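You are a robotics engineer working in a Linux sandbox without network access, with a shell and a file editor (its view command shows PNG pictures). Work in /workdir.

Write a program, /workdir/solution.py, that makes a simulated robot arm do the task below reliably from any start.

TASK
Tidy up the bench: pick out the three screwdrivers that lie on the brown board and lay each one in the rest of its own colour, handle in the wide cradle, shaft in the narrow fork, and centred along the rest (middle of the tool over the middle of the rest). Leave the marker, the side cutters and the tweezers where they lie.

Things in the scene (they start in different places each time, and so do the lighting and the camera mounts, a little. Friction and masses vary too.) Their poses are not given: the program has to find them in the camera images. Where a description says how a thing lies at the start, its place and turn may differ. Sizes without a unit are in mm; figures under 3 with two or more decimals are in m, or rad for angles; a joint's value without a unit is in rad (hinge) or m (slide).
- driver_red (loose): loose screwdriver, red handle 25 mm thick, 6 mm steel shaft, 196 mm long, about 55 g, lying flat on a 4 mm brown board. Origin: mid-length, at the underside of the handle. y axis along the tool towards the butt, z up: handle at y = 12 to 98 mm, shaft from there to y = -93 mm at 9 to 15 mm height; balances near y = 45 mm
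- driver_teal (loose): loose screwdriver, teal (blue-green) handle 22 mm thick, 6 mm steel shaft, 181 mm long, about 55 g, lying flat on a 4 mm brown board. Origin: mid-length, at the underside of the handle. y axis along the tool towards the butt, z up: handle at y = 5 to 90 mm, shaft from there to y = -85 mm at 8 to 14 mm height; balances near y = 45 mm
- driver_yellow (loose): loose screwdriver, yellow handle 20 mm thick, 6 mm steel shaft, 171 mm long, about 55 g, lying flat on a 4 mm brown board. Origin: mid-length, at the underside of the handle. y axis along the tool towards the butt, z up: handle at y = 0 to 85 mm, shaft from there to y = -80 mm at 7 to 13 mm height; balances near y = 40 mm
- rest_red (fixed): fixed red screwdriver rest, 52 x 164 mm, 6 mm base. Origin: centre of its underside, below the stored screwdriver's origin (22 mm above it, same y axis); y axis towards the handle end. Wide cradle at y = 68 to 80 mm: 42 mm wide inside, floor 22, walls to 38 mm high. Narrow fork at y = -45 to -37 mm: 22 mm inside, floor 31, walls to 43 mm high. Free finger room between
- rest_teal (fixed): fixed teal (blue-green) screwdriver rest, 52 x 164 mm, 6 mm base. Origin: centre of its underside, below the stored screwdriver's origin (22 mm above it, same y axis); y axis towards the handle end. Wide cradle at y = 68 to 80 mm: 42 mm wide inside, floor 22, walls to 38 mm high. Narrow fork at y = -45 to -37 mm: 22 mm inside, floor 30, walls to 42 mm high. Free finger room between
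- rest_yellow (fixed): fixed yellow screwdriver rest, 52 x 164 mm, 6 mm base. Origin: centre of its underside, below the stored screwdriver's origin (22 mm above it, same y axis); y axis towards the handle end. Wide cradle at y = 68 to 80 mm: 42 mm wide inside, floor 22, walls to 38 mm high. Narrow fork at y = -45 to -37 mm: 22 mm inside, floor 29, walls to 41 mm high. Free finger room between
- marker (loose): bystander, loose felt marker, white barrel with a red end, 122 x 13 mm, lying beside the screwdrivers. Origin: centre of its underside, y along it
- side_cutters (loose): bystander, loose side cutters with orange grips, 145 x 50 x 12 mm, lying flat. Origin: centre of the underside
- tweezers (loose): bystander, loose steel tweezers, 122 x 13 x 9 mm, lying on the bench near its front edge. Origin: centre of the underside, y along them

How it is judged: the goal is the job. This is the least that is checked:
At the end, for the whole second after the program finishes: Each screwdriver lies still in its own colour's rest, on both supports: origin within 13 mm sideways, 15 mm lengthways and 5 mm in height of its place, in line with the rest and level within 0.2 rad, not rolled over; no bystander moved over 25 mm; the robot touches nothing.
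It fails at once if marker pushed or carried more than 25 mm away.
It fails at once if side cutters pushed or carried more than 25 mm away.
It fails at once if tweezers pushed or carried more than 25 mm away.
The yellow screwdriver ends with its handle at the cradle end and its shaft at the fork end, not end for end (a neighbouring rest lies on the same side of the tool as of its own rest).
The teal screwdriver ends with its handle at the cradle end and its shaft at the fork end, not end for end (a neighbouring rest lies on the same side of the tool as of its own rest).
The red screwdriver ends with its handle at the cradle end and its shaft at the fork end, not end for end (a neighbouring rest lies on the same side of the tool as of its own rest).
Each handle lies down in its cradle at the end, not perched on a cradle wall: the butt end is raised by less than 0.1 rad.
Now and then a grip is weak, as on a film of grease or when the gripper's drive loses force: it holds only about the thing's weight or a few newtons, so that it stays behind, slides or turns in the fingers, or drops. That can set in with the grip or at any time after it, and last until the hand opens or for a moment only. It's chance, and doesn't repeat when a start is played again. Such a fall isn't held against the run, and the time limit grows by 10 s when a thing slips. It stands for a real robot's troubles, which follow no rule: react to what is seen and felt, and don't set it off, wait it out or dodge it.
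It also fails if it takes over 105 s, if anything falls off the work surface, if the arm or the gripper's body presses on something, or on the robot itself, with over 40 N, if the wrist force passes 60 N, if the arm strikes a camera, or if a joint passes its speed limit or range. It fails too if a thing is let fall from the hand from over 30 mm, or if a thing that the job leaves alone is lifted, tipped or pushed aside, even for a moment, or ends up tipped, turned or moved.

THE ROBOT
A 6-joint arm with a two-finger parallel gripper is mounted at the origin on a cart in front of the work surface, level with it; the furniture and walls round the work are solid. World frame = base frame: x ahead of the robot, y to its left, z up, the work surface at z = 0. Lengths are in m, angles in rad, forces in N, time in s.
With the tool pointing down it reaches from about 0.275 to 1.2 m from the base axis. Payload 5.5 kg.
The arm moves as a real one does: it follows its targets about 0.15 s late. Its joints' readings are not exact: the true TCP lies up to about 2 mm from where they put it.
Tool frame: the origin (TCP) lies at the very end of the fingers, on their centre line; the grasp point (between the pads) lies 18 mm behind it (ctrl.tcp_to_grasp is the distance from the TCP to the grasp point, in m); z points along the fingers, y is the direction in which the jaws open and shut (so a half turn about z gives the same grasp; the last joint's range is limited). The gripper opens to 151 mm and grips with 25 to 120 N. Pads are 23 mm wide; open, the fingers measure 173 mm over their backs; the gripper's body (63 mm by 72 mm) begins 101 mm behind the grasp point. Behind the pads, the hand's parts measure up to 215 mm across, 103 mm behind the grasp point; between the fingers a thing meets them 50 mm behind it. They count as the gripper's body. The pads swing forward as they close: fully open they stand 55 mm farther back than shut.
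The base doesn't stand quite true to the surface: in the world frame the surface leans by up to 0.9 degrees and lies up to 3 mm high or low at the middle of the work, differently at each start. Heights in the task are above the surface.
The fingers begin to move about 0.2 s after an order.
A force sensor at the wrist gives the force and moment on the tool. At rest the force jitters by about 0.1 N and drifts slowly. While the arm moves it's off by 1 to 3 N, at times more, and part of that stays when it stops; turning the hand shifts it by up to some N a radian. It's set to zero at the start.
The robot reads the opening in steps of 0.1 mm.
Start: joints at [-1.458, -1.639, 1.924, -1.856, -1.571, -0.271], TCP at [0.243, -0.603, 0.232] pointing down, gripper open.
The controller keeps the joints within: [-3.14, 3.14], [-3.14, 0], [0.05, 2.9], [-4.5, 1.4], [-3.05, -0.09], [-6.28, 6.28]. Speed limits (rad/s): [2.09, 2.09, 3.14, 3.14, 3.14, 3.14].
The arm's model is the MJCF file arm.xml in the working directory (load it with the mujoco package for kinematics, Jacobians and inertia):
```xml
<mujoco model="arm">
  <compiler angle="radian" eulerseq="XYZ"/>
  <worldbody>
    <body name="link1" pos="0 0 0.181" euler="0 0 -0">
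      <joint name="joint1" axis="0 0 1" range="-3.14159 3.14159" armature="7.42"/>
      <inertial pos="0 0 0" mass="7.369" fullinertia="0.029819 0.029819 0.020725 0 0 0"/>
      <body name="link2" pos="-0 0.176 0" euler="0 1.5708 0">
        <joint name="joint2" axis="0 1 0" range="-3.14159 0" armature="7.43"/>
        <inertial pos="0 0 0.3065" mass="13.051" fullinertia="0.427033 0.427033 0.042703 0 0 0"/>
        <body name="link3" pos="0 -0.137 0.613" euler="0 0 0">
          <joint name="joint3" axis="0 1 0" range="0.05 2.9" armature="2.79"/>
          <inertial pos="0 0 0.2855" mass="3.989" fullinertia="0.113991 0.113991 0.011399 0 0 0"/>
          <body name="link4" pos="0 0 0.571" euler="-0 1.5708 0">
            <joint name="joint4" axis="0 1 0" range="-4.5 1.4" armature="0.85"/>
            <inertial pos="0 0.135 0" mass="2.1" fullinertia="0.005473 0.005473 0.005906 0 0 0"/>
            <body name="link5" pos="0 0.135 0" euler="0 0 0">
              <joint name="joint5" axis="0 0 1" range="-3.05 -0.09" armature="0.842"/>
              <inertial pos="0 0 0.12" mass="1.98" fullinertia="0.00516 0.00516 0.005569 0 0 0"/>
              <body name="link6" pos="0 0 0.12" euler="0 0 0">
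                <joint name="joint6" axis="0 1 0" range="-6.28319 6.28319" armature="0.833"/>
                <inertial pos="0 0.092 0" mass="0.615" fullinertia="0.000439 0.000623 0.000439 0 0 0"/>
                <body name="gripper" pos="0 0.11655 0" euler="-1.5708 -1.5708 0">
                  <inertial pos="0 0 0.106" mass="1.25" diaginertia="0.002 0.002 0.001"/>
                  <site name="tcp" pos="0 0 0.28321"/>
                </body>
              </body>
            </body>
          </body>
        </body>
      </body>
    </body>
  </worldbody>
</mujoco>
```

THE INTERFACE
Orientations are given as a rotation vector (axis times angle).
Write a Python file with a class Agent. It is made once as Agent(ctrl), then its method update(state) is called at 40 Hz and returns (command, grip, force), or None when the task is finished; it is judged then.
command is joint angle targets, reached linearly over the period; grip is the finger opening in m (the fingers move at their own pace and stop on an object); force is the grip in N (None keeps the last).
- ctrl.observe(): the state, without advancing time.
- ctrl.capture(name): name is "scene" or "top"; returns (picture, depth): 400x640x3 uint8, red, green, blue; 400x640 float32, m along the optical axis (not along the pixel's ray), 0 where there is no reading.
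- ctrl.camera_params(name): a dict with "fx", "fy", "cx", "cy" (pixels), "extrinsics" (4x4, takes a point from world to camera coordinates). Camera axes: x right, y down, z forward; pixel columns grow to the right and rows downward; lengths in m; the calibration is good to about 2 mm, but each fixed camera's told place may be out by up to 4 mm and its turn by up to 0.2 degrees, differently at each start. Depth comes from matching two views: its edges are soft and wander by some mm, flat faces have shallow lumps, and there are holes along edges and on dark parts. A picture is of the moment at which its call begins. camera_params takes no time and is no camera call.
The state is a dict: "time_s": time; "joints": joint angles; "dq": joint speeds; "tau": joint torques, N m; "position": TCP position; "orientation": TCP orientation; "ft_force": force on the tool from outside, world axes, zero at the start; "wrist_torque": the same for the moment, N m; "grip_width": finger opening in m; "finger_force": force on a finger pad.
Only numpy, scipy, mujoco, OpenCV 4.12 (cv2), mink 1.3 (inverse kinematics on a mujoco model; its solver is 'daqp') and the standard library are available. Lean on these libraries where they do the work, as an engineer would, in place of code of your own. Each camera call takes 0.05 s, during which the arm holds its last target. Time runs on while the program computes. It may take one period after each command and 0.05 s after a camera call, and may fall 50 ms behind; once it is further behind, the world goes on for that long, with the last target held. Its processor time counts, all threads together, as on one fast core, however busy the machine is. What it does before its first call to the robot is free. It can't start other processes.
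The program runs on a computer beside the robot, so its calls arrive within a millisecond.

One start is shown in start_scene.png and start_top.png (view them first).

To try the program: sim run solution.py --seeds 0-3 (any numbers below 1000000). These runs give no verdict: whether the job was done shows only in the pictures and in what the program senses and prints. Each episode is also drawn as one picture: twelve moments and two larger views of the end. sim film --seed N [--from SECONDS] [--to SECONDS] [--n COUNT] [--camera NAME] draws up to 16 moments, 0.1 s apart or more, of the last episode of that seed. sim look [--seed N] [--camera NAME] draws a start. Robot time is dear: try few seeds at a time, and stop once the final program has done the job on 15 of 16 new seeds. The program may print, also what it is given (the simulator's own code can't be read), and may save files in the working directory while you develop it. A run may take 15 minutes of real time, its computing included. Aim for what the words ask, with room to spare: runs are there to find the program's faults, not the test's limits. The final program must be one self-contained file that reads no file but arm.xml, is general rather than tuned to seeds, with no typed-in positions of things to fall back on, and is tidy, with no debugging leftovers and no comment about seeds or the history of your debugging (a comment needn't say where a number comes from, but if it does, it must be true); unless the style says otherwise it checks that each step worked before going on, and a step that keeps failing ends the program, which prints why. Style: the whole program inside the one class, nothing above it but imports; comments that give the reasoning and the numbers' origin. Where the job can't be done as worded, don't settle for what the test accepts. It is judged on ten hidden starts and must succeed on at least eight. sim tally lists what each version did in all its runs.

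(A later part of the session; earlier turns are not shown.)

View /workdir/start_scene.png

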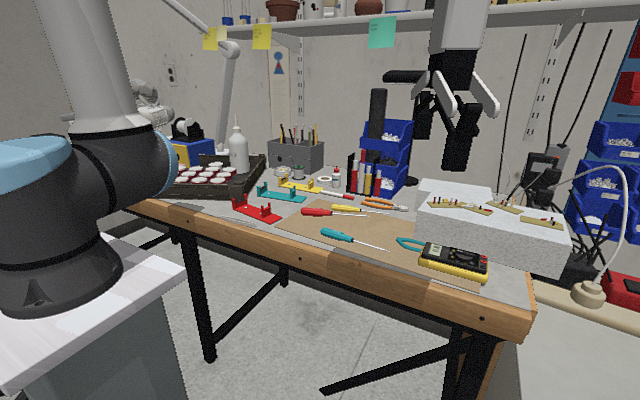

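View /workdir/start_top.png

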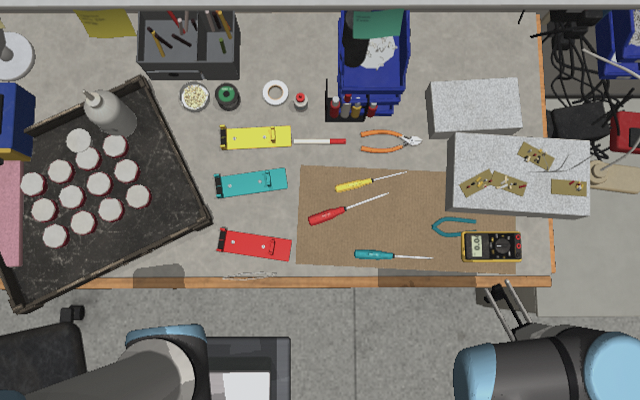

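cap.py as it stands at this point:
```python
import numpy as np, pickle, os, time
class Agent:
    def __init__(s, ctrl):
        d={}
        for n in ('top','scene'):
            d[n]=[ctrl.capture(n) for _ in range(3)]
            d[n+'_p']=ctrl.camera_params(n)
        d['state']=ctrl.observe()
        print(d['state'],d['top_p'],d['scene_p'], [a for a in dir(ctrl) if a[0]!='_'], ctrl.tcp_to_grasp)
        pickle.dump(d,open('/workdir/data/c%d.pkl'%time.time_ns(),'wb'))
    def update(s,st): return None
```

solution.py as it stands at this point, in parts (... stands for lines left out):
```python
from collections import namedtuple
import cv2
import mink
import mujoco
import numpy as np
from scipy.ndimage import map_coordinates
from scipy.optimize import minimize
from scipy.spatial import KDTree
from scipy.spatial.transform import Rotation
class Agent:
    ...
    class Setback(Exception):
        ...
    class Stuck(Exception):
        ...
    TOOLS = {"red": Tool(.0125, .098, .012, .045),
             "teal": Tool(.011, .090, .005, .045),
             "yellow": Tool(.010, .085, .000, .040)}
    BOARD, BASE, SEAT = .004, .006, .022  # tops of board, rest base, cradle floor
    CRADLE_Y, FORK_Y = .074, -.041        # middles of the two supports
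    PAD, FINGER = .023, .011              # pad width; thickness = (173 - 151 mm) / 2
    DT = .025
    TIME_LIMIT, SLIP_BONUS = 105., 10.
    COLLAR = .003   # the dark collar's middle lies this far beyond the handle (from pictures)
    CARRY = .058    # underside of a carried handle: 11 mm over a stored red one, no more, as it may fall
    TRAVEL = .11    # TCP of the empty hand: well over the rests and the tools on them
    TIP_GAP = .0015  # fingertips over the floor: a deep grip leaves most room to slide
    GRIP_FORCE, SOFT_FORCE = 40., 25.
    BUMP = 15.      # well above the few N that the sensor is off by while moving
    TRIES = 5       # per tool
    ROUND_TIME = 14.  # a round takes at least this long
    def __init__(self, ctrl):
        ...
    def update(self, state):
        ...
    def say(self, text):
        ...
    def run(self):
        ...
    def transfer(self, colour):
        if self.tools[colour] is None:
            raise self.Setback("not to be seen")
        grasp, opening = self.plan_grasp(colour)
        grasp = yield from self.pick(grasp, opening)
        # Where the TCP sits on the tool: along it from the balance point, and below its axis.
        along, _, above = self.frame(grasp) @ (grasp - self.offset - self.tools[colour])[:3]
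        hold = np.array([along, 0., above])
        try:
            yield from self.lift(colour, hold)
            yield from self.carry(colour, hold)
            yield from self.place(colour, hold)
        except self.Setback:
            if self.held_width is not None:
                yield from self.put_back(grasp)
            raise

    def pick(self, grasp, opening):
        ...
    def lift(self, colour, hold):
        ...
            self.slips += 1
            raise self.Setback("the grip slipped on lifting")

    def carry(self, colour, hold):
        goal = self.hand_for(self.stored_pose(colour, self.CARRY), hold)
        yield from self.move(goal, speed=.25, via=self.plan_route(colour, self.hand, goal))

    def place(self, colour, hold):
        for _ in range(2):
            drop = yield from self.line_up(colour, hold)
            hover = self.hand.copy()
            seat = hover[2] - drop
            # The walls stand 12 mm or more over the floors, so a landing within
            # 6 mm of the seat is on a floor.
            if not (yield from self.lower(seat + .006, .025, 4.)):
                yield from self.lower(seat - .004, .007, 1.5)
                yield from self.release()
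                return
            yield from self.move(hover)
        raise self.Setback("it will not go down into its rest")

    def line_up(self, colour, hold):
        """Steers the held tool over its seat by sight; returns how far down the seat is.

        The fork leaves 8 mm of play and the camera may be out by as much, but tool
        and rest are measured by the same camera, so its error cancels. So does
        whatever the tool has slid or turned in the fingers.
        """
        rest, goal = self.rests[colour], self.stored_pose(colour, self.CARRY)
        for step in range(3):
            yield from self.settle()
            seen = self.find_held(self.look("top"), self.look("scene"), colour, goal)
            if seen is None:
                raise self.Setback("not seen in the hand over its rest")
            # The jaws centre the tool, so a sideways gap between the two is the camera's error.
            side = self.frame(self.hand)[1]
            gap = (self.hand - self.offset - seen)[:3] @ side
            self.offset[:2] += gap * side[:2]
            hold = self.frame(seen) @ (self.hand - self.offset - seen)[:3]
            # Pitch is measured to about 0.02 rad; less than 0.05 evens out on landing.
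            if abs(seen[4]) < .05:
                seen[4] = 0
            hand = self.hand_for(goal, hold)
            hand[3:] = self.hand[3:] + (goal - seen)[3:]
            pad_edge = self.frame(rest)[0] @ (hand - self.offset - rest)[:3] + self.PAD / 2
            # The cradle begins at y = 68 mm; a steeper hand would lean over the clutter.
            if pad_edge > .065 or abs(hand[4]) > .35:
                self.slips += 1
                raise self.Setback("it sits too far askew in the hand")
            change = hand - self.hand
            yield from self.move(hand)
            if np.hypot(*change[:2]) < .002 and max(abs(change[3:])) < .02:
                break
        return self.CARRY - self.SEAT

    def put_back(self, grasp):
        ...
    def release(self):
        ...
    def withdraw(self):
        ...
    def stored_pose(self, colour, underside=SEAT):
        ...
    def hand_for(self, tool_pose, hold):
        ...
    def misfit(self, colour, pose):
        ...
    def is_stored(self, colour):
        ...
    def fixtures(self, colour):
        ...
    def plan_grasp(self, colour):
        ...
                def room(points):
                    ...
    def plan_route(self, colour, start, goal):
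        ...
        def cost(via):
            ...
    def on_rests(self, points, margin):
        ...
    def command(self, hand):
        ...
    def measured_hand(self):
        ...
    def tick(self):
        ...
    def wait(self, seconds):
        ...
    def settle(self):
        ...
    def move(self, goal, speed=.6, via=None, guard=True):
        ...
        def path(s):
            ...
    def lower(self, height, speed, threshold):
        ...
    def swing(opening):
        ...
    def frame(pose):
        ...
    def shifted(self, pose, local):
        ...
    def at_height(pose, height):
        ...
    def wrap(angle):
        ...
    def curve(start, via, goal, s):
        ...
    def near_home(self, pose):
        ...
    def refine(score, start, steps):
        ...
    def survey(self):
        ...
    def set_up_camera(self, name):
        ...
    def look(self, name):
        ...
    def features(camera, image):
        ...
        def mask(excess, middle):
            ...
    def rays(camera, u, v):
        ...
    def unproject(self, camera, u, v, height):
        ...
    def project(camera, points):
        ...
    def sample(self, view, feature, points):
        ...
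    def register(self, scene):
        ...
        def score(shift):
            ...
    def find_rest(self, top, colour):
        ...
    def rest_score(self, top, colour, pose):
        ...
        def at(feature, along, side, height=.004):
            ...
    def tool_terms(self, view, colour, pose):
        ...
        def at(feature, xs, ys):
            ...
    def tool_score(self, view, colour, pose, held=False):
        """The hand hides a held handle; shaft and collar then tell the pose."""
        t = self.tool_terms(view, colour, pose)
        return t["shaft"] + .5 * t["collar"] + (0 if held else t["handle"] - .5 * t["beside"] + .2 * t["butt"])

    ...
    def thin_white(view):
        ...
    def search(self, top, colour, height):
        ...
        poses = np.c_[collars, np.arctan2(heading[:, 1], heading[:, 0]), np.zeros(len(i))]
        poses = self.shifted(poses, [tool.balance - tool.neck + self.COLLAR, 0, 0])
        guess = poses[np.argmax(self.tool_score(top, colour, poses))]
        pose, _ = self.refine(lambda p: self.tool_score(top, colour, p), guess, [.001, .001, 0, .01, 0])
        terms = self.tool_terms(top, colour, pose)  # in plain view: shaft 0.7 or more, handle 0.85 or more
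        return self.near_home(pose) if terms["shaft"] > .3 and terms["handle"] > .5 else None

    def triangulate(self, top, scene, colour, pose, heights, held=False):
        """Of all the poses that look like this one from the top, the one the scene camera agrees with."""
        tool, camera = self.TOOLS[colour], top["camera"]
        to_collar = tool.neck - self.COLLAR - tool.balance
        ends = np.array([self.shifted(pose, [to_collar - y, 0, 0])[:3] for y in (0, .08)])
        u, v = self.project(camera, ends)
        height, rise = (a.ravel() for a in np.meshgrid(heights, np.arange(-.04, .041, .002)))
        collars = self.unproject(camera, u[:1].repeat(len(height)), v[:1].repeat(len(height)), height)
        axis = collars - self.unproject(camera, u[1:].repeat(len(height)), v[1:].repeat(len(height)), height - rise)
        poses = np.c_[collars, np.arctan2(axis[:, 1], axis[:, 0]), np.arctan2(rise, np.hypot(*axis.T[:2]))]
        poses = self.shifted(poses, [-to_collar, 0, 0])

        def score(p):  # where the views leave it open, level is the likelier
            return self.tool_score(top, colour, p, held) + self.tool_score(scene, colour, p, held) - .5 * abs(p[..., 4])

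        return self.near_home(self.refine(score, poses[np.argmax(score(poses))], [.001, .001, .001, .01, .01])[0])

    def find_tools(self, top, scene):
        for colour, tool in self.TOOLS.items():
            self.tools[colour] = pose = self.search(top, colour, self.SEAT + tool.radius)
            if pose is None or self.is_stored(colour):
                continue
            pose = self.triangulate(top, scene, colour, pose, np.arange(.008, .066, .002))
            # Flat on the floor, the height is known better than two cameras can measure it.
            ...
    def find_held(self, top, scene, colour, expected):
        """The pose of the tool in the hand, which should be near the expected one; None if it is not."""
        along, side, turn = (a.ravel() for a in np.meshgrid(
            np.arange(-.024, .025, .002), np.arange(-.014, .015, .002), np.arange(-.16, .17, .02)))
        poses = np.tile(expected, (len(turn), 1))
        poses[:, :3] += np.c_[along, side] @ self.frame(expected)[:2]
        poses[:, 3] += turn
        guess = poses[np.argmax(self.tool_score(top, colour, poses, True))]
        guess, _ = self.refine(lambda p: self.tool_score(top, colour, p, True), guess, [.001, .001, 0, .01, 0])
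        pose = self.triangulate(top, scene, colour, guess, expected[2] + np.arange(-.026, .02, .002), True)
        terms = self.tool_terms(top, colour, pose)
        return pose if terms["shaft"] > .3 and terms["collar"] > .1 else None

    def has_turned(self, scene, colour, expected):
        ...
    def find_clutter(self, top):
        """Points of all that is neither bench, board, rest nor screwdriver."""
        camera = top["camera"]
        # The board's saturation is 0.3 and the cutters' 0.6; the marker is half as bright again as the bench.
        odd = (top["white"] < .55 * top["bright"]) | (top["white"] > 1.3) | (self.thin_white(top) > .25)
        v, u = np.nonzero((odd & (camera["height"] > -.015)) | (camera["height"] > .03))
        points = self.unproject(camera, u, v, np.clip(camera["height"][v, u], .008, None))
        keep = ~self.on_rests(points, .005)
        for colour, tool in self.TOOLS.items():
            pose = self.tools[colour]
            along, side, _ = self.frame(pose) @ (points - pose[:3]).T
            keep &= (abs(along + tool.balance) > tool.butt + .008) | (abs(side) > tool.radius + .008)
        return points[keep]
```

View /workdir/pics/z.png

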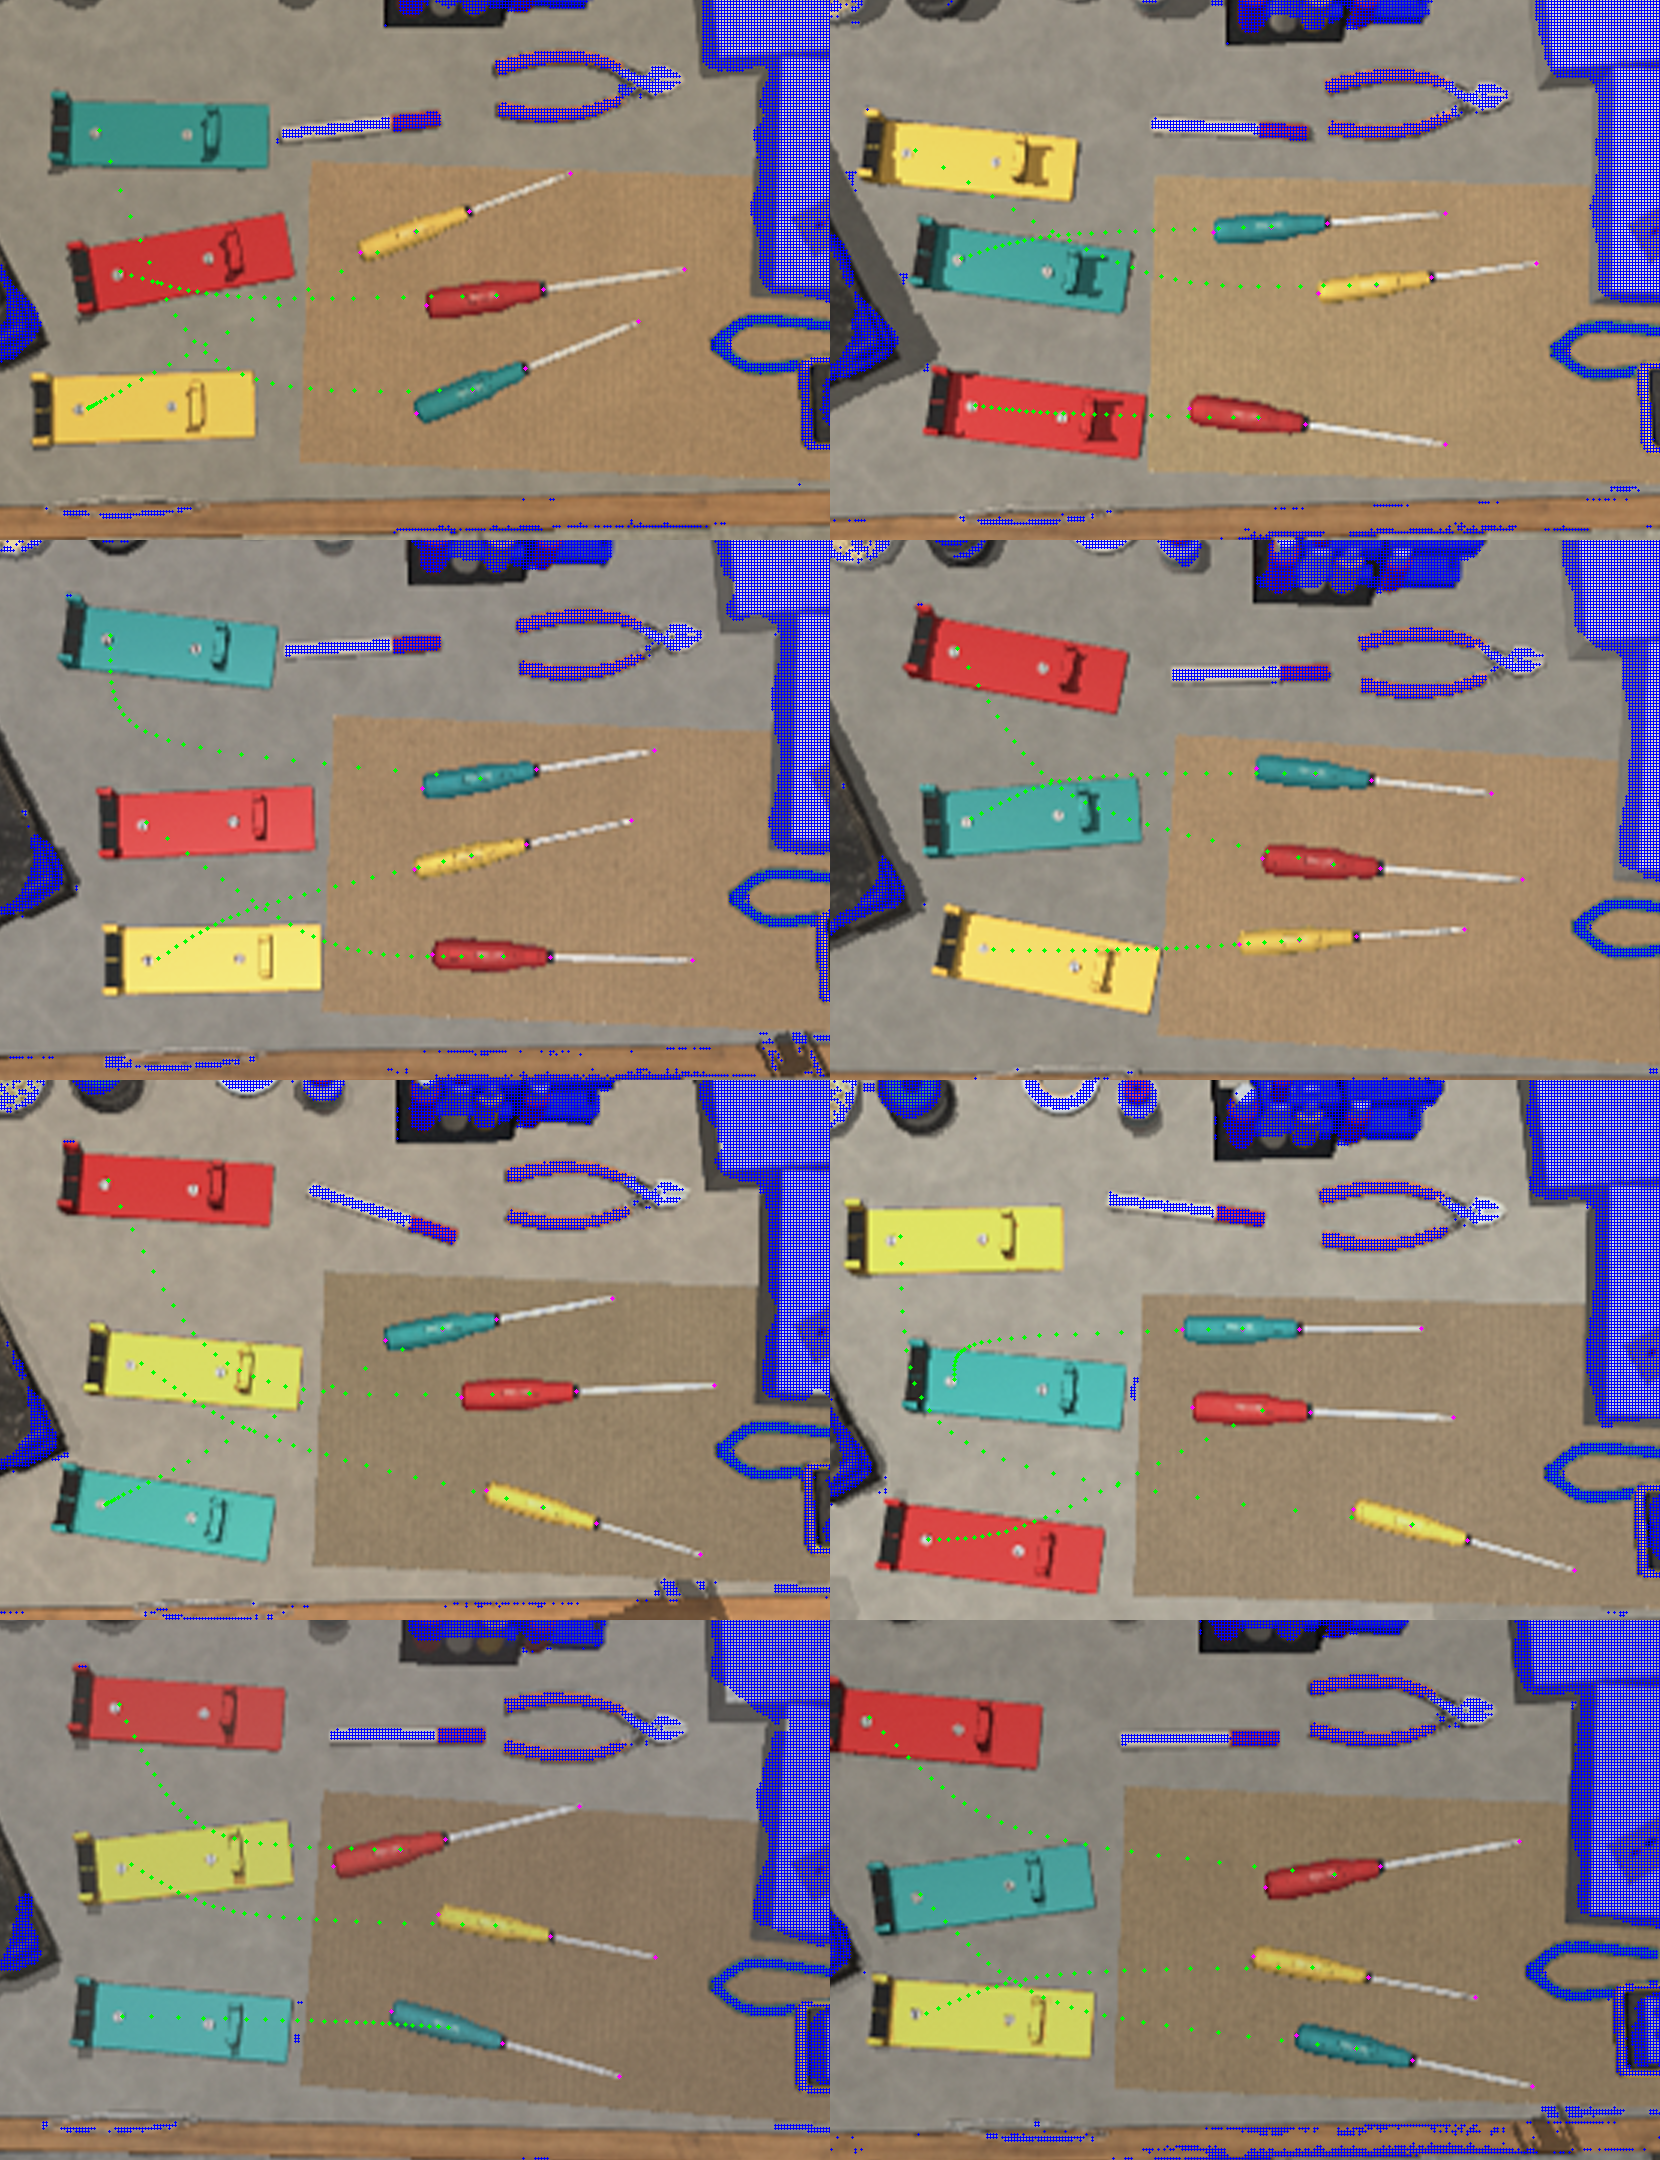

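```bash
cd /workdir; python - <<'E'
s=open('solution.py').read()
def rep(a,b):
    global s
    assert s.count(a)==1,a
    s=s.replace(a,b)
rep('''        along, side, turn = (a.ravel() for a in np.meshgrid(
            np.arange(-.024, .025, .002), np.arange(-.014, .015, .002), np.arange(-.16, .17, .02)))
        poses = np.tile(expected, (len(turn), 1))
        poses[:, :3] += np.c_[along, side] @ self.frame(expected)[:2]
        poses[:, 3] += turn
        guess = poses[np.argmax(self.tool_score(top, colour, poses, True))]
        guess, _ = self.refine(lambda p: self.tool_score(top, colour, p, True), guess, [.001, .001, 0, .01, 0])
        pose = self.triangulate(top, scene, colour, guess, expected[2] + np.arange(-.026, .02, .002), True)
        terms = self.tool_terms(top, colour, pose)
''','''        along, side, turn = (a.ravel() for a in np.meshgrid(
            np.arange(-.024, .025, .002), np.arange(-.014, .015, .002), np.arange(-.12, .13, .02)))
        poses = np.tile(expected, (len(turn), 1))
        poses[:, :3] += np.c_[along, side] @ self.frame(expected)[:2]
        poses[:, 3] += turn
        guess = poses[np.argmax(self.tool_score(top, colour, poses, True))]
        guess, _ = self.refine(lambda p: self.tool_score(top, colour, p, True), guess, [.001, .001, 0, .01, 0])
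        pose = self.triangulate(top, scene, colour, guess, expected[2] + np.arange(-.026, .02, .002), expected[3])
        terms = self.tool_terms(top, colour, pose)
''')
rep('''pose, heights, held=False):
        """Of all the poses that look like this one from the top, the one the scene camera agrees with."""
''','''pose, heights, jaw_yaw=None):
        """Of all the poses that look like this one from the top, the one the scene camera agrees with.

        A held tool's yaw is set by the jaws, and is given instead of fitted.
        """
        held = jaw_yaw is not None
''')
rep('''
        def score(p):  # where the views leave it open, level is the likelier
            return self.tool_score(top, colour, p, held) + self.tool_score(scene, colour, p, held) - .5 * abs(p[..., 4])

        return self.near_home(self.refine(score, poses[np.argmax(score(poses))], [.001, .001, .001, .01, .01])[0])
''','''
        def score(p):  # where the views leave it open, level is the likelier
            return self.tool_score(top, colour, p, held) + self.tool_score(scene, colour, p) - .5 * abs(p[..., 4])

        steps = [.001, .001, .001, 0 if held else .01, .01]
        return self.near_home(self.refine(score, poses[np.argmax(score(poses))], steps)[0])
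''')
rep('''        poses = self.shifted(poses, [-to_collar, 0, 0])
''','''        if held:
            poses[:, 3] = jaw_yaw
        poses = self.shifted(poses, [-to_collar, 0, 0])
''')
rep('"""The hand hides a held handle; shaft','"""From the top the hand hides a held handle; shaft')
rep('''(top["white"] > 1.3) | (self.thin_white(top) > .25)''','''(top["white"] > 1.3)
        odd |= (self.thin_white(top) > .25) & (top["white"] > 1.1)  # thin steel: the tweezers''')
rep("self.on_rests(points, .005)","self.on_rests(points, .008)")
rep('''            drop = yield from self.line_up(colour, hold)
            hover = self.hand.copy()
            seat = hover[2] - drop''','''            yield from self.line_up(colour)
            hover = self.hand.copy()
            seat = hover[2] - (self.CARRY - self.SEAT)''')
rep("def place(self, colour, hold)","def place(self, colour)");rep("self.place(colour, hold)","self.place(colour)")
rep('''def line_up(self, colour, hold):
        """Steers the held tool over its seat by sight; returns how far down the seat is.''','''def line_up(self, colour):
        """Steers the held tool over its seat by sight.''')
rep("        return self.CARRY - self.SEAT\n","")
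rep("for step in range(3)","for _ in range(3)")
rep('''            hold = self.frame(seen) @ (self.hand - self.offset - seen)[:3]
            # Pitch is measured to about 0.02 rad; less than 0.05 evens out on landing.
            if abs(seen[4]) < .05:
                seen[4] = 0
''','''            # Pitch is measured to about 0.02 rad; less than 0.05 evens out on landing.
            if abs(seen[4]) < .05:
                seen[4] = 0
            hold = self.frame(seen) @ (self.hand - self.offset - seen)[:3]
''')
open('solution.py','w').write(s)
E
cat > devtail.py <<'E'

Base=Agent
import pickle,time
np.set_printoptions(precision=4,suppress=True,linewidth=160)
class Agent(Base):
    def __init__(s,ctrl):
        s.log=[];s.pics=[];s.prev=None;s.peak=0
        super().__init__(ctrl)
    def features(s,cam,im):
        s.pics.append((s.state['time_s'],'top' if cam['fx']>400 else 'scene',cv2.imencode('.png',im)[1])); return Base.features(cam,im)
    def update(s,st):
        s.log.append(st); r=super().update(st)
        f=np.linalg.norm(st['ft_force'])
        if f>14: s.peak=max(s.peak,f)
        elif s.peak: s.say('  peak %.0f N'%s.peak); s.peak=0
        if s.held_width is not None:
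            k=(st['grip_width'],st['finger_force'])
            if s.prev and (abs(k[0]-s.prev[0])>.0015 or abs(k[1]-s.prev[1])>10): s.say('  grip %.4f %.0f at h %.3f'%(*k,s.hand[2])); s.prev=k
            if not s.prev: s.prev=k
        else: s.prev=None
        if r is None:
            pickle.dump((s.log,s.pics,s.cameras,s.rests),open('/workdir/data/r%.4f.pkl'%s.cameras['top']['eye'][0],'wb')); print('r%.4f'%s.cameras['top']['eye'][0])
        return r
    def find_held(s,t,sc,c,e):
        p=super().find_held(t,sc,c,e); s.say(f'  held {c} {None if p is None else p-e} off {s.offset[:3]} w {s.state["grip_width"]:.4f}'); return p
    def find_tools(s,t,sc):
        super().find_tools(t,sc)
        s.say('  '+' '.join(f'{c}:'+('None' if p is None else str((s.misfit(c,p)*1e3).round(1)) if s.is_stored(c) else str(p.round(3))) for c,p in s.tools.items()))
    def lower(s,h,v,t):
        r=yield from super().lower(h,v,t)
        if r or v==.007: s.say(f'  lower v={v} contact={r} above limit {1e3*(s.hand[2]-h):.1f}')
        return r
E
cat > dev.sh <<'E'
cat solution.py devtail.py $2 > dev.py; sim run dev.py --seeds $1
E
python t2.py | tail -6| sed 's/np.float[0-9]*//g' | cut -c1-100; sh dev.sh 0-3
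```

```text
red above [-0.0025  0.004  -0.0087  0.     -0.0447] 0.11436223983764648 {'shaft': (0.8759473), 'hand
teal above [-0.0033  0.0009  0.      0.      0.0036] 0.0854949951171875 {'shaft': (0.8353666), 'hand
yellow above [-0.0028  0.0023 -0.0023  0.     -0.0015] 0.10378599166870117 {'shaft': (0.7031294), 'h
red [0.0003 0.0025 0.0022] [-0.003   0.0021 -0.0013 -0.0005  0.0005] {'shaft': (0.84117246), 'handle
teal [-0.0002  0.0031  0.0029] [-0.0031  0.001  -0.0014  0.0049 -0.0016] {'shaft': (0.8933594), 'han
yellow [0.0002 0.0025 0.0033] [-0.0023  0.0011 -0.0026 -0.0107 -0.0265] {'shaft': (0.7909373), 'hand
seed 0: ran (59.25 s, 1.93 s of it while the program computed)
  peaks (forces smoothed over 0.04 s; joint_speed as a share of its limit): {'wrist_N': 11.2, 'joint_speed': 0.5}
  printed:
      6.1 s    lower v=0.005 contact=True above limit 20.7
      6.1 s    peak 15 N
      6.2 s  red: bumped into something
      8.4 s    red:[ 0.52  -0.348  0.016  1.494  0.   ] teal:[ 0.589 -0.335  0.015  1.465  0.   ] yellow:[ 0.463 -0.322  0.014  1.641  0.   ]
     18.1 s    held red [ 0.0054  0.0026 -0.0015  0.      0.0015] off [0.     0.     0.0046] w 0.0217
     18.8 s    held red [0.0004 0.0005 0.0006 0.     0.0055] off [-0.0048  0.0009  0.0046] w 0.0217
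     22.2 s    lower v=0.007 contact=True above limit 3.2
     25.8 s    red:[-1.3  0.3 -0.2] teal:[ 0.589 -0.335  0.015  1.464  0.   ] yellow:[ 0.463 -0.322  0.014  1.64   0.   ]
     34.9 s    held teal [-0.0002  0.0025  0.0002  0.     -0.0039] off [-0.0051  0.0009  0.0046] w 0.0190
     35.5 s    held teal [-0.0001  0.0004 -0.0007  0.     -0.013 ] off [-0.0051  0.0009  0.0046] w 0.0190
     38.9 s    lower v=0.007 contact=True above limit 3.3
     42.2 s    red:[-1.3  0.3 -0.2] teal:[-0.2 -0.8 -0.5] yellow:[ 0.463 -0.322  0.014  1.64   0.   ]
     50.7 s    held yellow [-0.001   0.0034  0.0003  0.      0.0131] off [-0.005   0.0009  0.0046] w 0.0164
     51.4 s    held yellow [ 0.0003 -0.0003  0.001   0.      0.027 ] off [-0.0034  0.0006  0.0046] w 0.0164
     54.5 s    lower v=0.007 contact=True above limit 5.2
     57.7 s    red:[-1.3  0.3 -0.2] teal:[-0.2 -0.8 -0.5] yellow:[-1.3 -0.4 -0.2]
     57.7 s  all three screwdrivers are seen in their rests
    r0.3645
seed 1: ran (73.38 s, 2.2 s of it while the program computed)
  peaks (forces smoothed over 0.04 s; joint_speed as a share of its limit): {'wrist_N': 14.22, 'joint_speed': 0.5}
  printed:
      7.3 s    lower v=0.005 contact=True above limit 13.8
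      7.3 s    peak 16 N
      7.4 s  teal: bumped into something
      9.5 s    red:[ 0.508 -0.362  0.016  1.694  0.   ] teal:[ 0.437 -0.342  0.015  1.942  0.   ] yellow:[ 0.558 -0.303  0.014  1.917  0.   ]
     19.3 s    held teal [-0.0025  0.0025 -0.0007  0.     -0.019 ] off [ 0.      0.     -0.0028] w 0.0190
     20.0 s    held teal [ 0.0003 -0.0002 -0.001   0.     -0.0258] off [ 0.0026 -0.0001 -0.0028] w 0.0190
     23.5 s    lower v=0.007 contact=True above limit 2.4
     27.1 s    red:[ 0.508 -0.362  0.016  1.695  0.   ] teal:[-1.   0.3 -0.1] yellow:[ 0.558 -0.303  0.014  1.915  0.   ]
     32.8 s    grip 0.0229 14 at h 0.012
     32.9 s    grip 0.0210 46 at h 0.027
     37.2 s    lower v=0.01 contact=True above limit 5.2
     37.2 s    peak 17 N
     37.7 s  red: the grip slipped on lifting
     39.9 s    red:[ 0.509 -0.361  0.016  1.703  0.   ] teal:[-1.   0.3 -0.1] yellow:[ 0.558 -0.303  0.014  1.917  0.   ]
     48.9 s    held red [ 0.0011  0.0022  0.0011  0.     -0.0026] off [ 0.0023 -0.0001 -0.0028] w 0.0217
     49.6 s    held red [ 0.0003  0.0002 -0.0001  0.     -0.0038] off [ 0.0009 -0.0003 -0.0028] w 0.0217
     52.8 s    lower v=0.007 contact=True above limit 4.0
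     56.1 s    red:[-2.2  0.9 -0.2] teal:[-1.3  0.3 -0.1] yellow:[ 0.558 -0.303  0.014  1.917  0.   ]
     65.2 s    held yellow [-0.0008  0.0011  0.0016  0.     -0.0097] off [ 0.0006 -0.0004 -0.0028] w 0.0164
     68.6 s    lower v=0.007 contact=True above limit 4.1
     71.8 s    red:[-2.2  1.  -0.2] teal:[-1.3  0.4 -0.1] yellow:[-1.1 -0.2 -0.3]
     71.8 s  all three screwdrivers are seen in their rests
    r0.3830
seed 2: ran (61.26 s, 1.78 s of it while the program computed)
  peaks (forces smoothed over 0.04 s; joint_speed as a share of its limit): {'wrist_N': 10.35, 'joint_speed': 0.5}
  printed:
      6.6 s    lower v=0.005 contact=True above limit 17.5
      8.8 s    grip 0.0157 0 at h 0.045
      8.9 s    grip 0.0092 0 at h 0.048
      8.9 s    grip 0.0029 0 at h 0.050
      8.9 s  yellow: slipped out of the fingers
     10.9 s    red:[ 0.429 -0.302  0.016  1.402  0.   ] teal:[ 0.576 -0.317  0.015  1.622  0.   ] yellow:[ 0.534 -0.395  0.014  1.683  0.   ]
     20.7 s    held yellow [ 0.0046  0.0028 -0.0006  0.     -0.0009] off [0.     0.     0.0006] w 0.0164
     21.4 s    held yellow [-0.0002 -0.0007  0.0003  0.     -0.0271] off [-0.0042  0.0005  0.0006] w 0.0164
     24.9 s    lower v=0.007 contact=True above limit 2.6
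     28.5 s    red:[ 0.429 -0.302  0.016  1.402  0.   ] teal:[ 0.576 -0.317  0.015  1.622  0.   ] yellow:[-0.3 -0.4 -0.7]
     37.4 s    held teal [ 0.0001  0.0015  0.0014  0.     -0.0148] off [-0.0041  0.0005  0.0006] w 0.0190
     40.6 s    lower v=0.007 contact=True above limit 4.8
     44.0 s    red:[ 0.429 -0.302  0.016  1.402  0.   ] teal:[ 0.1 -0.  -0.5] yellow:[-0.2 -0.4 -0.8]
     52.5 s    held red [ 0.0003  0.0021 -0.0001  0.      0.0015] off [-0.0039  0.0005  0.0006] w 0.0217
     53.1 s    held red [ 0.0002  0.0005 -0.0003  0.      0.0012] off [-0.0039  0.0005  0.0006] w 0.0217
     56.5 s    lower v=0.007 contact=True above limit 3.1
     59.7 s    red:[-1.3  0.1 -0.3] teal:[ 0.1 -0.  -0.5] yellow:[-0.3 -0.4 -0.7]
     59.7 s  all three screwdrivers are seen in their rests
    r0.3473
seed 3: ran (68.57 s, 2.32 s of it while the program computed)
  peaks (forces smoothed over 0.04 s; joint_speed as a share of its limit): {'wrist_N': 11.8, 'joint_speed': 0.5}
  printed:
      7.0 s    lower v=0.005 contact=True above limit 16.6
      7.0 s    peak 15 N
      7.0 s  teal: bumped into something
      9.4 s    red:[ 0.429 -0.358  0.016  1.535  0.   ] teal:[ 0.565 -0.344  0.015  1.719  0.   ] yellow:[ 0.505 -0.336  0.014  1.778  0.   ]
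     15.5 s    grip 0.0172 0 at h 0.047
     15.6 s    grip 0.0108 0 at h 0.050
     15.6 s    grip 0.0043 0 at h 0.052
     15.6 s  teal: slipped out of the fingers
     17.8 s    red:[ 0.429 -0.358  0.016  1.535  0.   ] teal:[ 0.566 -0.344  0.015  1.728  0.   ] yellow:[ 0.505 -0.336  0.014  1.778  0.   ]
     27.5 s    held teal [ 0.0014  0.0022 -0.0017  0.     -0.0023] off [ 0.  0. -0.] w 0.0190
     28.1 s    held teal [ 0.0003  0.0012 -0.0002  0.     -0.003 ] off [-0.0012  0.0001 -0.    ] w 0.0190
     31.6 s    lower v=0.007 contact=True above limit 2.8
     35.2 s    red:[ 0.429 -0.358  0.016  1.535  0.   ] teal:[-1.1  0.4 -0.3] yellow:[ 0.505 -0.336  0.014  1.778  0.   ]
     44.3 s    held red [-0.0008  0.0038 -0.002   0.     -0.0036] off [-0.0013  0.0002 -0.    ] w 0.0217
     45.0 s    held red [ 0.0002 -0.0007 -0.0002  0.     -0.0003] off [-0.0007  0.0002 -0.    ] w 0.0217
     48.5 s    lower v=0.007 contact=True above limit 2.4
     51.8 s    red:[-1.4  0.3  0.4] teal:[-1.1  0.4 -0.4] yellow:[ 0.505 -0.336  0.014  1.778  0.   ]
     60.5 s    held yellow [-0.0005  0.0006 -0.0009  0.      0.0076] off [-0.0009  0.0002 -0.    ] w 0.0164
     63.9 s    lower v=0.007 contact=True above limit 3.3
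     67.0 s    red:[-1.4  0.3  0.4] teal:[-1.1  0.4 -0.4] yellow:[-0.4  0.6 -0.5]
     67.0 s  all three screwdrivers are seen in their rests
    r0.3462
seed 0 drawn, picture: /workdir/pics/film_14_0.png
seed 1 drawn, picture: /workdir/pics/film_14_1.png
seed 2 drawn, picture: /workdir/pics/film_14_2.png
seed 3 drawn, picture: /workdir/pics/film_14_3.png
4 run
```

View /workdir/pics/film_14_1.png

```bash
cd /workdir; cat > a3.py <<'E'
import numpy as np,pickle,sys
np.set_printoptions(precision=4,suppress=True,linewidth=160)
log,pics,cams,rests=pickle.load(open('data/%s.pkl'%sys.argv[1],'rb'))
for s in log:
    if float(sys.argv[2])<s['time_s']<float(sys.argv[3]): print('%.2f'%s['time_s'],s['position'],s['ft_force'].round(1),'%.4f %.1f'%(s['grip_width'],s['finger_force']))
E
python a3.py r0.3473 7.4 8.95; echo; python a3.py r0.3830 32.6 33.0
```

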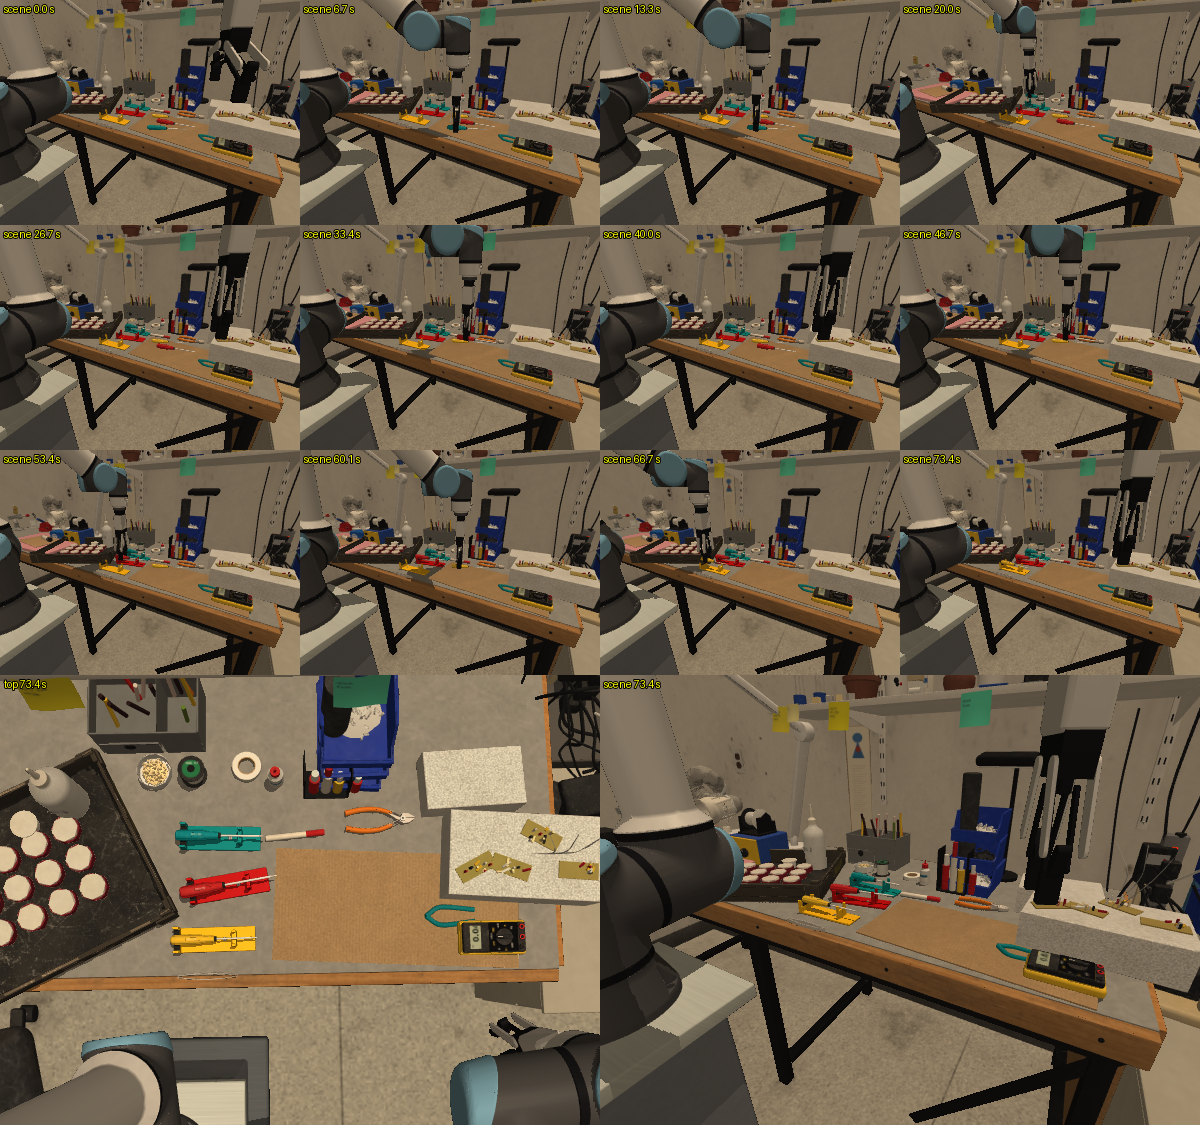

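```text
7.42 [ 0.5289 -0.3958  0.004 ] [-0.3 -0.1  0.1] 0.0440 0.0
7.45 [ 0.5289 -0.3958  0.004 ] [-0.3 -0.1  0. ] 0.0440 0.0
7.47 [ 0.5289 -0.3958  0.004 ] [-0.5 -0.2  0.1] 0.0440 0.0
7.50 [ 0.5289 -0.3958  0.004 ] [-0.3 -0.2  0.2] 0.0440 0.0
7.53 [ 0.5289 -0.3958  0.004 ] [-0.1 -0.1  0.2] 0.0440 0.0
7.55 [ 0.5289 -0.3958  0.004 ] [-0.2 -0.1  0.2] 0.0440 0.0
7.58 [ 0.5289 -0.3958  0.004 ] [-0.1 -0.1 -0. ] 0.0440 0.0
7.60 [ 0.5289 -0.3958  0.004 ] [-0.3 -0.   0.1] 0.0428 0.0
7.62 [ 0.5289 -0.3958  0.004 ] [-0.4  0.  -0.1] 0.0414 0.0
7.65 [ 0.5289 -0.3958  0.004 ] [-0.3 -0.2  0. ] 0.0399 0.0
7.67 [ 0.5289 -0.3958  0.004 ] [-0.2 -0.2  0.1] 0.0384 0.0
7.70 [ 0.5289 -0.3958  0.004 ] [-0.2  0.1 -0. ] 0.0368 0.0
7.72 [ 0.5289 -0.3958  0.004 ] [-0.2 -0.1  0.1] 0.0353 0.0
7.75 [ 0.5289 -0.3958  0.004 ] [-0.4 -0.1 -0.1] 0.0338 0.0
7.78 [ 0.5289 -0.3958  0.004 ] [-0.1 -0.  -0. ] 0.0323 0.0
7.80 [ 0.5289 -0.3958  0.004 ] [-0.3 -0.2  0.1] 0.0309 0.0
7.83 [ 0.5289 -0.3958  0.004 ] [-0.3 -0.  -0. ] 0.0294 0.0
7.85 [ 0.5289 -0.3958  0.004 ] [-1.1 -0.4 -0. ] 0.0279 0.1
7.88 [ 0.5289 -0.3958  0.004 ] [-0.3 -0.2 -0. ] 0.0264 0.0
7.90 [ 0.5289 -0.3958  0.004 ] [-0.8 -0.2 -0.2] 0.0248 0.0
7.92 [ 0.5289 -0.3958  0.004 ] [-0.6 -0.2 -0. ] 0.0233 0.0
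7.95 [ 0.5289 -0.3958  0.004 ] [-0.6 -0.2  0.1] 0.0218 0.0
7.97 [ 0.5289 -0.3958  0.004 ] [-0.5 -0.3  0.2] 0.0203 0.0
8.00 [ 0.5289 -0.3958  0.004 ] [ 0.8 -0.1  0.5] 0.0189 0.5
8.03 [ 0.529  -0.3959  0.0042] [ 0.7 -1.1  2.1] 0.0178 18.1
8.05 [ 0.5291 -0.3961  0.0043] [ 0.1 -0.2  4. ] 0.0167 35.0
8.07 [ 0.5291 -0.3961  0.0044] [-0.6  0.7  5.3] 0.0164 39.8
8.10 [ 0.5291 -0.3961  0.0044] [-0.4  0.7  5.9] 0.0164 39.9
8.12 [ 0.5291 -0.3961  0.0044] [-0.3  0.9  5.9] 0.0164 39.9
8.15 [ 0.5291 -0.3961  0.0044] [-0.2  0.9  5.8] 0.0164 39.9
8.18 [ 0.5291 -0.3961  0.0044] [-0.5  0.7  5.7] 0.0164 39.9
8.20 [ 0.5291 -0.3961  0.0044] [-0.4  0.9  5.9] 0.0164 39.9
8.22 [ 0.5291 -0.3961  0.0044] [-0.3  0.4  4.9] 0.0164 39.8
8.25 [ 0.5291 -0.3961  0.0044] [-0.4  0.6  5.2] 0.0164 39.9
8.28 [ 0.5291 -0.3961  0.0044] [-0.1 -0.6  0.6] 0.0170 33.5
8.30 [ 0.5291 -0.396   0.0043] [-0.2  0.3 -0.6] 0.0181 12.9
8.32 [ 0.529  -0.3959  0.0042] [-0.   0.2  0. ] 0.0185 4.7
8.35 [ 0.5289 -0.3959  0.0041] [ 0.3 -0.   0.6] 0.0185 4.7
8.38 [ 0.5289 -0.3959  0.0041] [ 0.  -0.1  0.3] 0.0186 3.9
8.40 [ 0.5289 -0.3959  0.0041] [ 0.2 -0.   0.4] 0.0186 3.7
8.43 [ 0.5289 -0.3959  0.0041] [ 0.3 -0.1  0.6] 0.0186 3.6
8.45 [ 0.5289 -0.3959  0.0041] [ 0.3 -0.2  0.3] 0.0186 3.6
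8.47 [ 0.5289 -0.3959  0.0041] [ 0.3 -0.2 -0.1] 0.0186 3.5
8.50 [ 0.5289 -0.3959  0.0041] [ 0.2 -0.2 -0.6] 0.0186 3.5
8.53 [ 0.5289 -0.3958  0.0042] [ 0.3 -0.1 -0.7] 0.0186 3.5
8.55 [ 0.5288 -0.3957  0.0044] [ 0.2  0.1 -0.9] 0.0186 3.5
8.57 [ 0.5288 -0.3957  0.0047] [ 0.2 -0.3 -1.4] 0.0186 3.4
8.60 [ 0.5288 -0.3957  0.0053] [ 0.4 -0.2 -1.3] 0.0186 3.4
8.62 [ 0.5288 -0.3957  0.006 ] [ 0.1 -0.4 -1.3] 0.0186 3.3
8.65 [ 0.5287 -0.3957  0.007 ] [ 0.3 -0.4 -1.1] 0.0186 3.2
8.68 [ 0.5287 -0.3956  0.0082] [ 0.4  0.2 -0.9] 0.0186 3.1
8.70 [ 0.5287 -0.3956  0.0097] [ 0.3 -0.3 -1.3] 0.0186 3.0
8.72 [ 0.5287 -0.3956  0.0115] [ 1.1 -0.4 -2.2] 0.0186 2.9
8.75 [ 0.5287 -0.3956  0.0135] [ 0.6 -0.2 -1.8] 0.0186 2.7
8.78 [ 0.5287 -0.3956  0.0157] [-0.1 -0.7 -1.2] 0.0186 2.5
8.80 [ 0.5287 -0.3957  0.0181] [ 0.4 -0.4 -0.3] 0.0186 2.3
8.82 [ 0.5287 -0.3957  0.0208] [-0.4 -0.8 -0.8] 0.0185 2.5
8.85 [ 0.5288 -0.3957  0.0236] [-0.5 -0.2 -0. ] 0.0157 0.0
8.88 [ 0.5288 -0.3957  0.0264] [ 0.2 -0.6 -0.6] 0.0092 0.0
8.90 [ 0.5288 -0.3958  0.0294] [0.3 0.2 0.1] 0.0029 0.0
8.93 [ 0.5289 -0.3958  0.0324] [-0.2  0.  -0.4] 0.0006 0.0

32.62 [ 0.5101 -0.3622  0.0058] [0.  0.2 3.6] 0.0217 39.6
32.65 [ 0.5101 -0.3622  0.0059] [ 0.5 -0.6  1.1] 0.0217 39.7
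32.67 [ 0.51   -0.3622  0.0059] [-0.2 -0.2 -0.7] 0.0217 39.6
32.70 [ 0.5099 -0.362   0.006 ] [-0.3  0.  -0.8] 0.0217 39.6
32.73 [ 0.5098 -0.3619  0.0063] [-0.2 -0.  -0.9] 0.0221 32.7
32.75 [ 0.5098 -0.3619  0.0068] [-0.5 -0.2 -0.7] 0.0229 13.6
32.77 [ 0.5097 -0.3618  0.0075] [-0.6  0.4 -1.2] 0.0232 6.5
32.80 [ 0.5097 -0.3618  0.0085] [-0.2  0.6 -0.9] 0.0233 4.8
32.83 [ 0.5097 -0.3618  0.0097] [ 0.2  0.  -1.4] 0.0233 4.5
32.85 [ 0.5097 -0.3618  0.0112] [ 0.1  0.  -0.7] 0.0233 4.1
32.88 [ 0.5097 -0.3618  0.0129] [-0.2  0.4 -0.4] 0.0210 45.6
32.90 [ 0.5097 -0.3618  0.0149] [ 0.3  0.7 -0.7] 0.0210 45.6
32.92 [ 0.5097 -0.3618  0.0171] [ 0.3  0.3 -0.7] 0.0210 45.6
32.95 [ 0.5097 -0.3618  0.0196] [-0.2  0.6 -0.1] 0.0210 45.6
32.98 [ 0.5097 -0.3618  0.0222] [-0.8  0.5 -0.3] 0.0210 45.6
```

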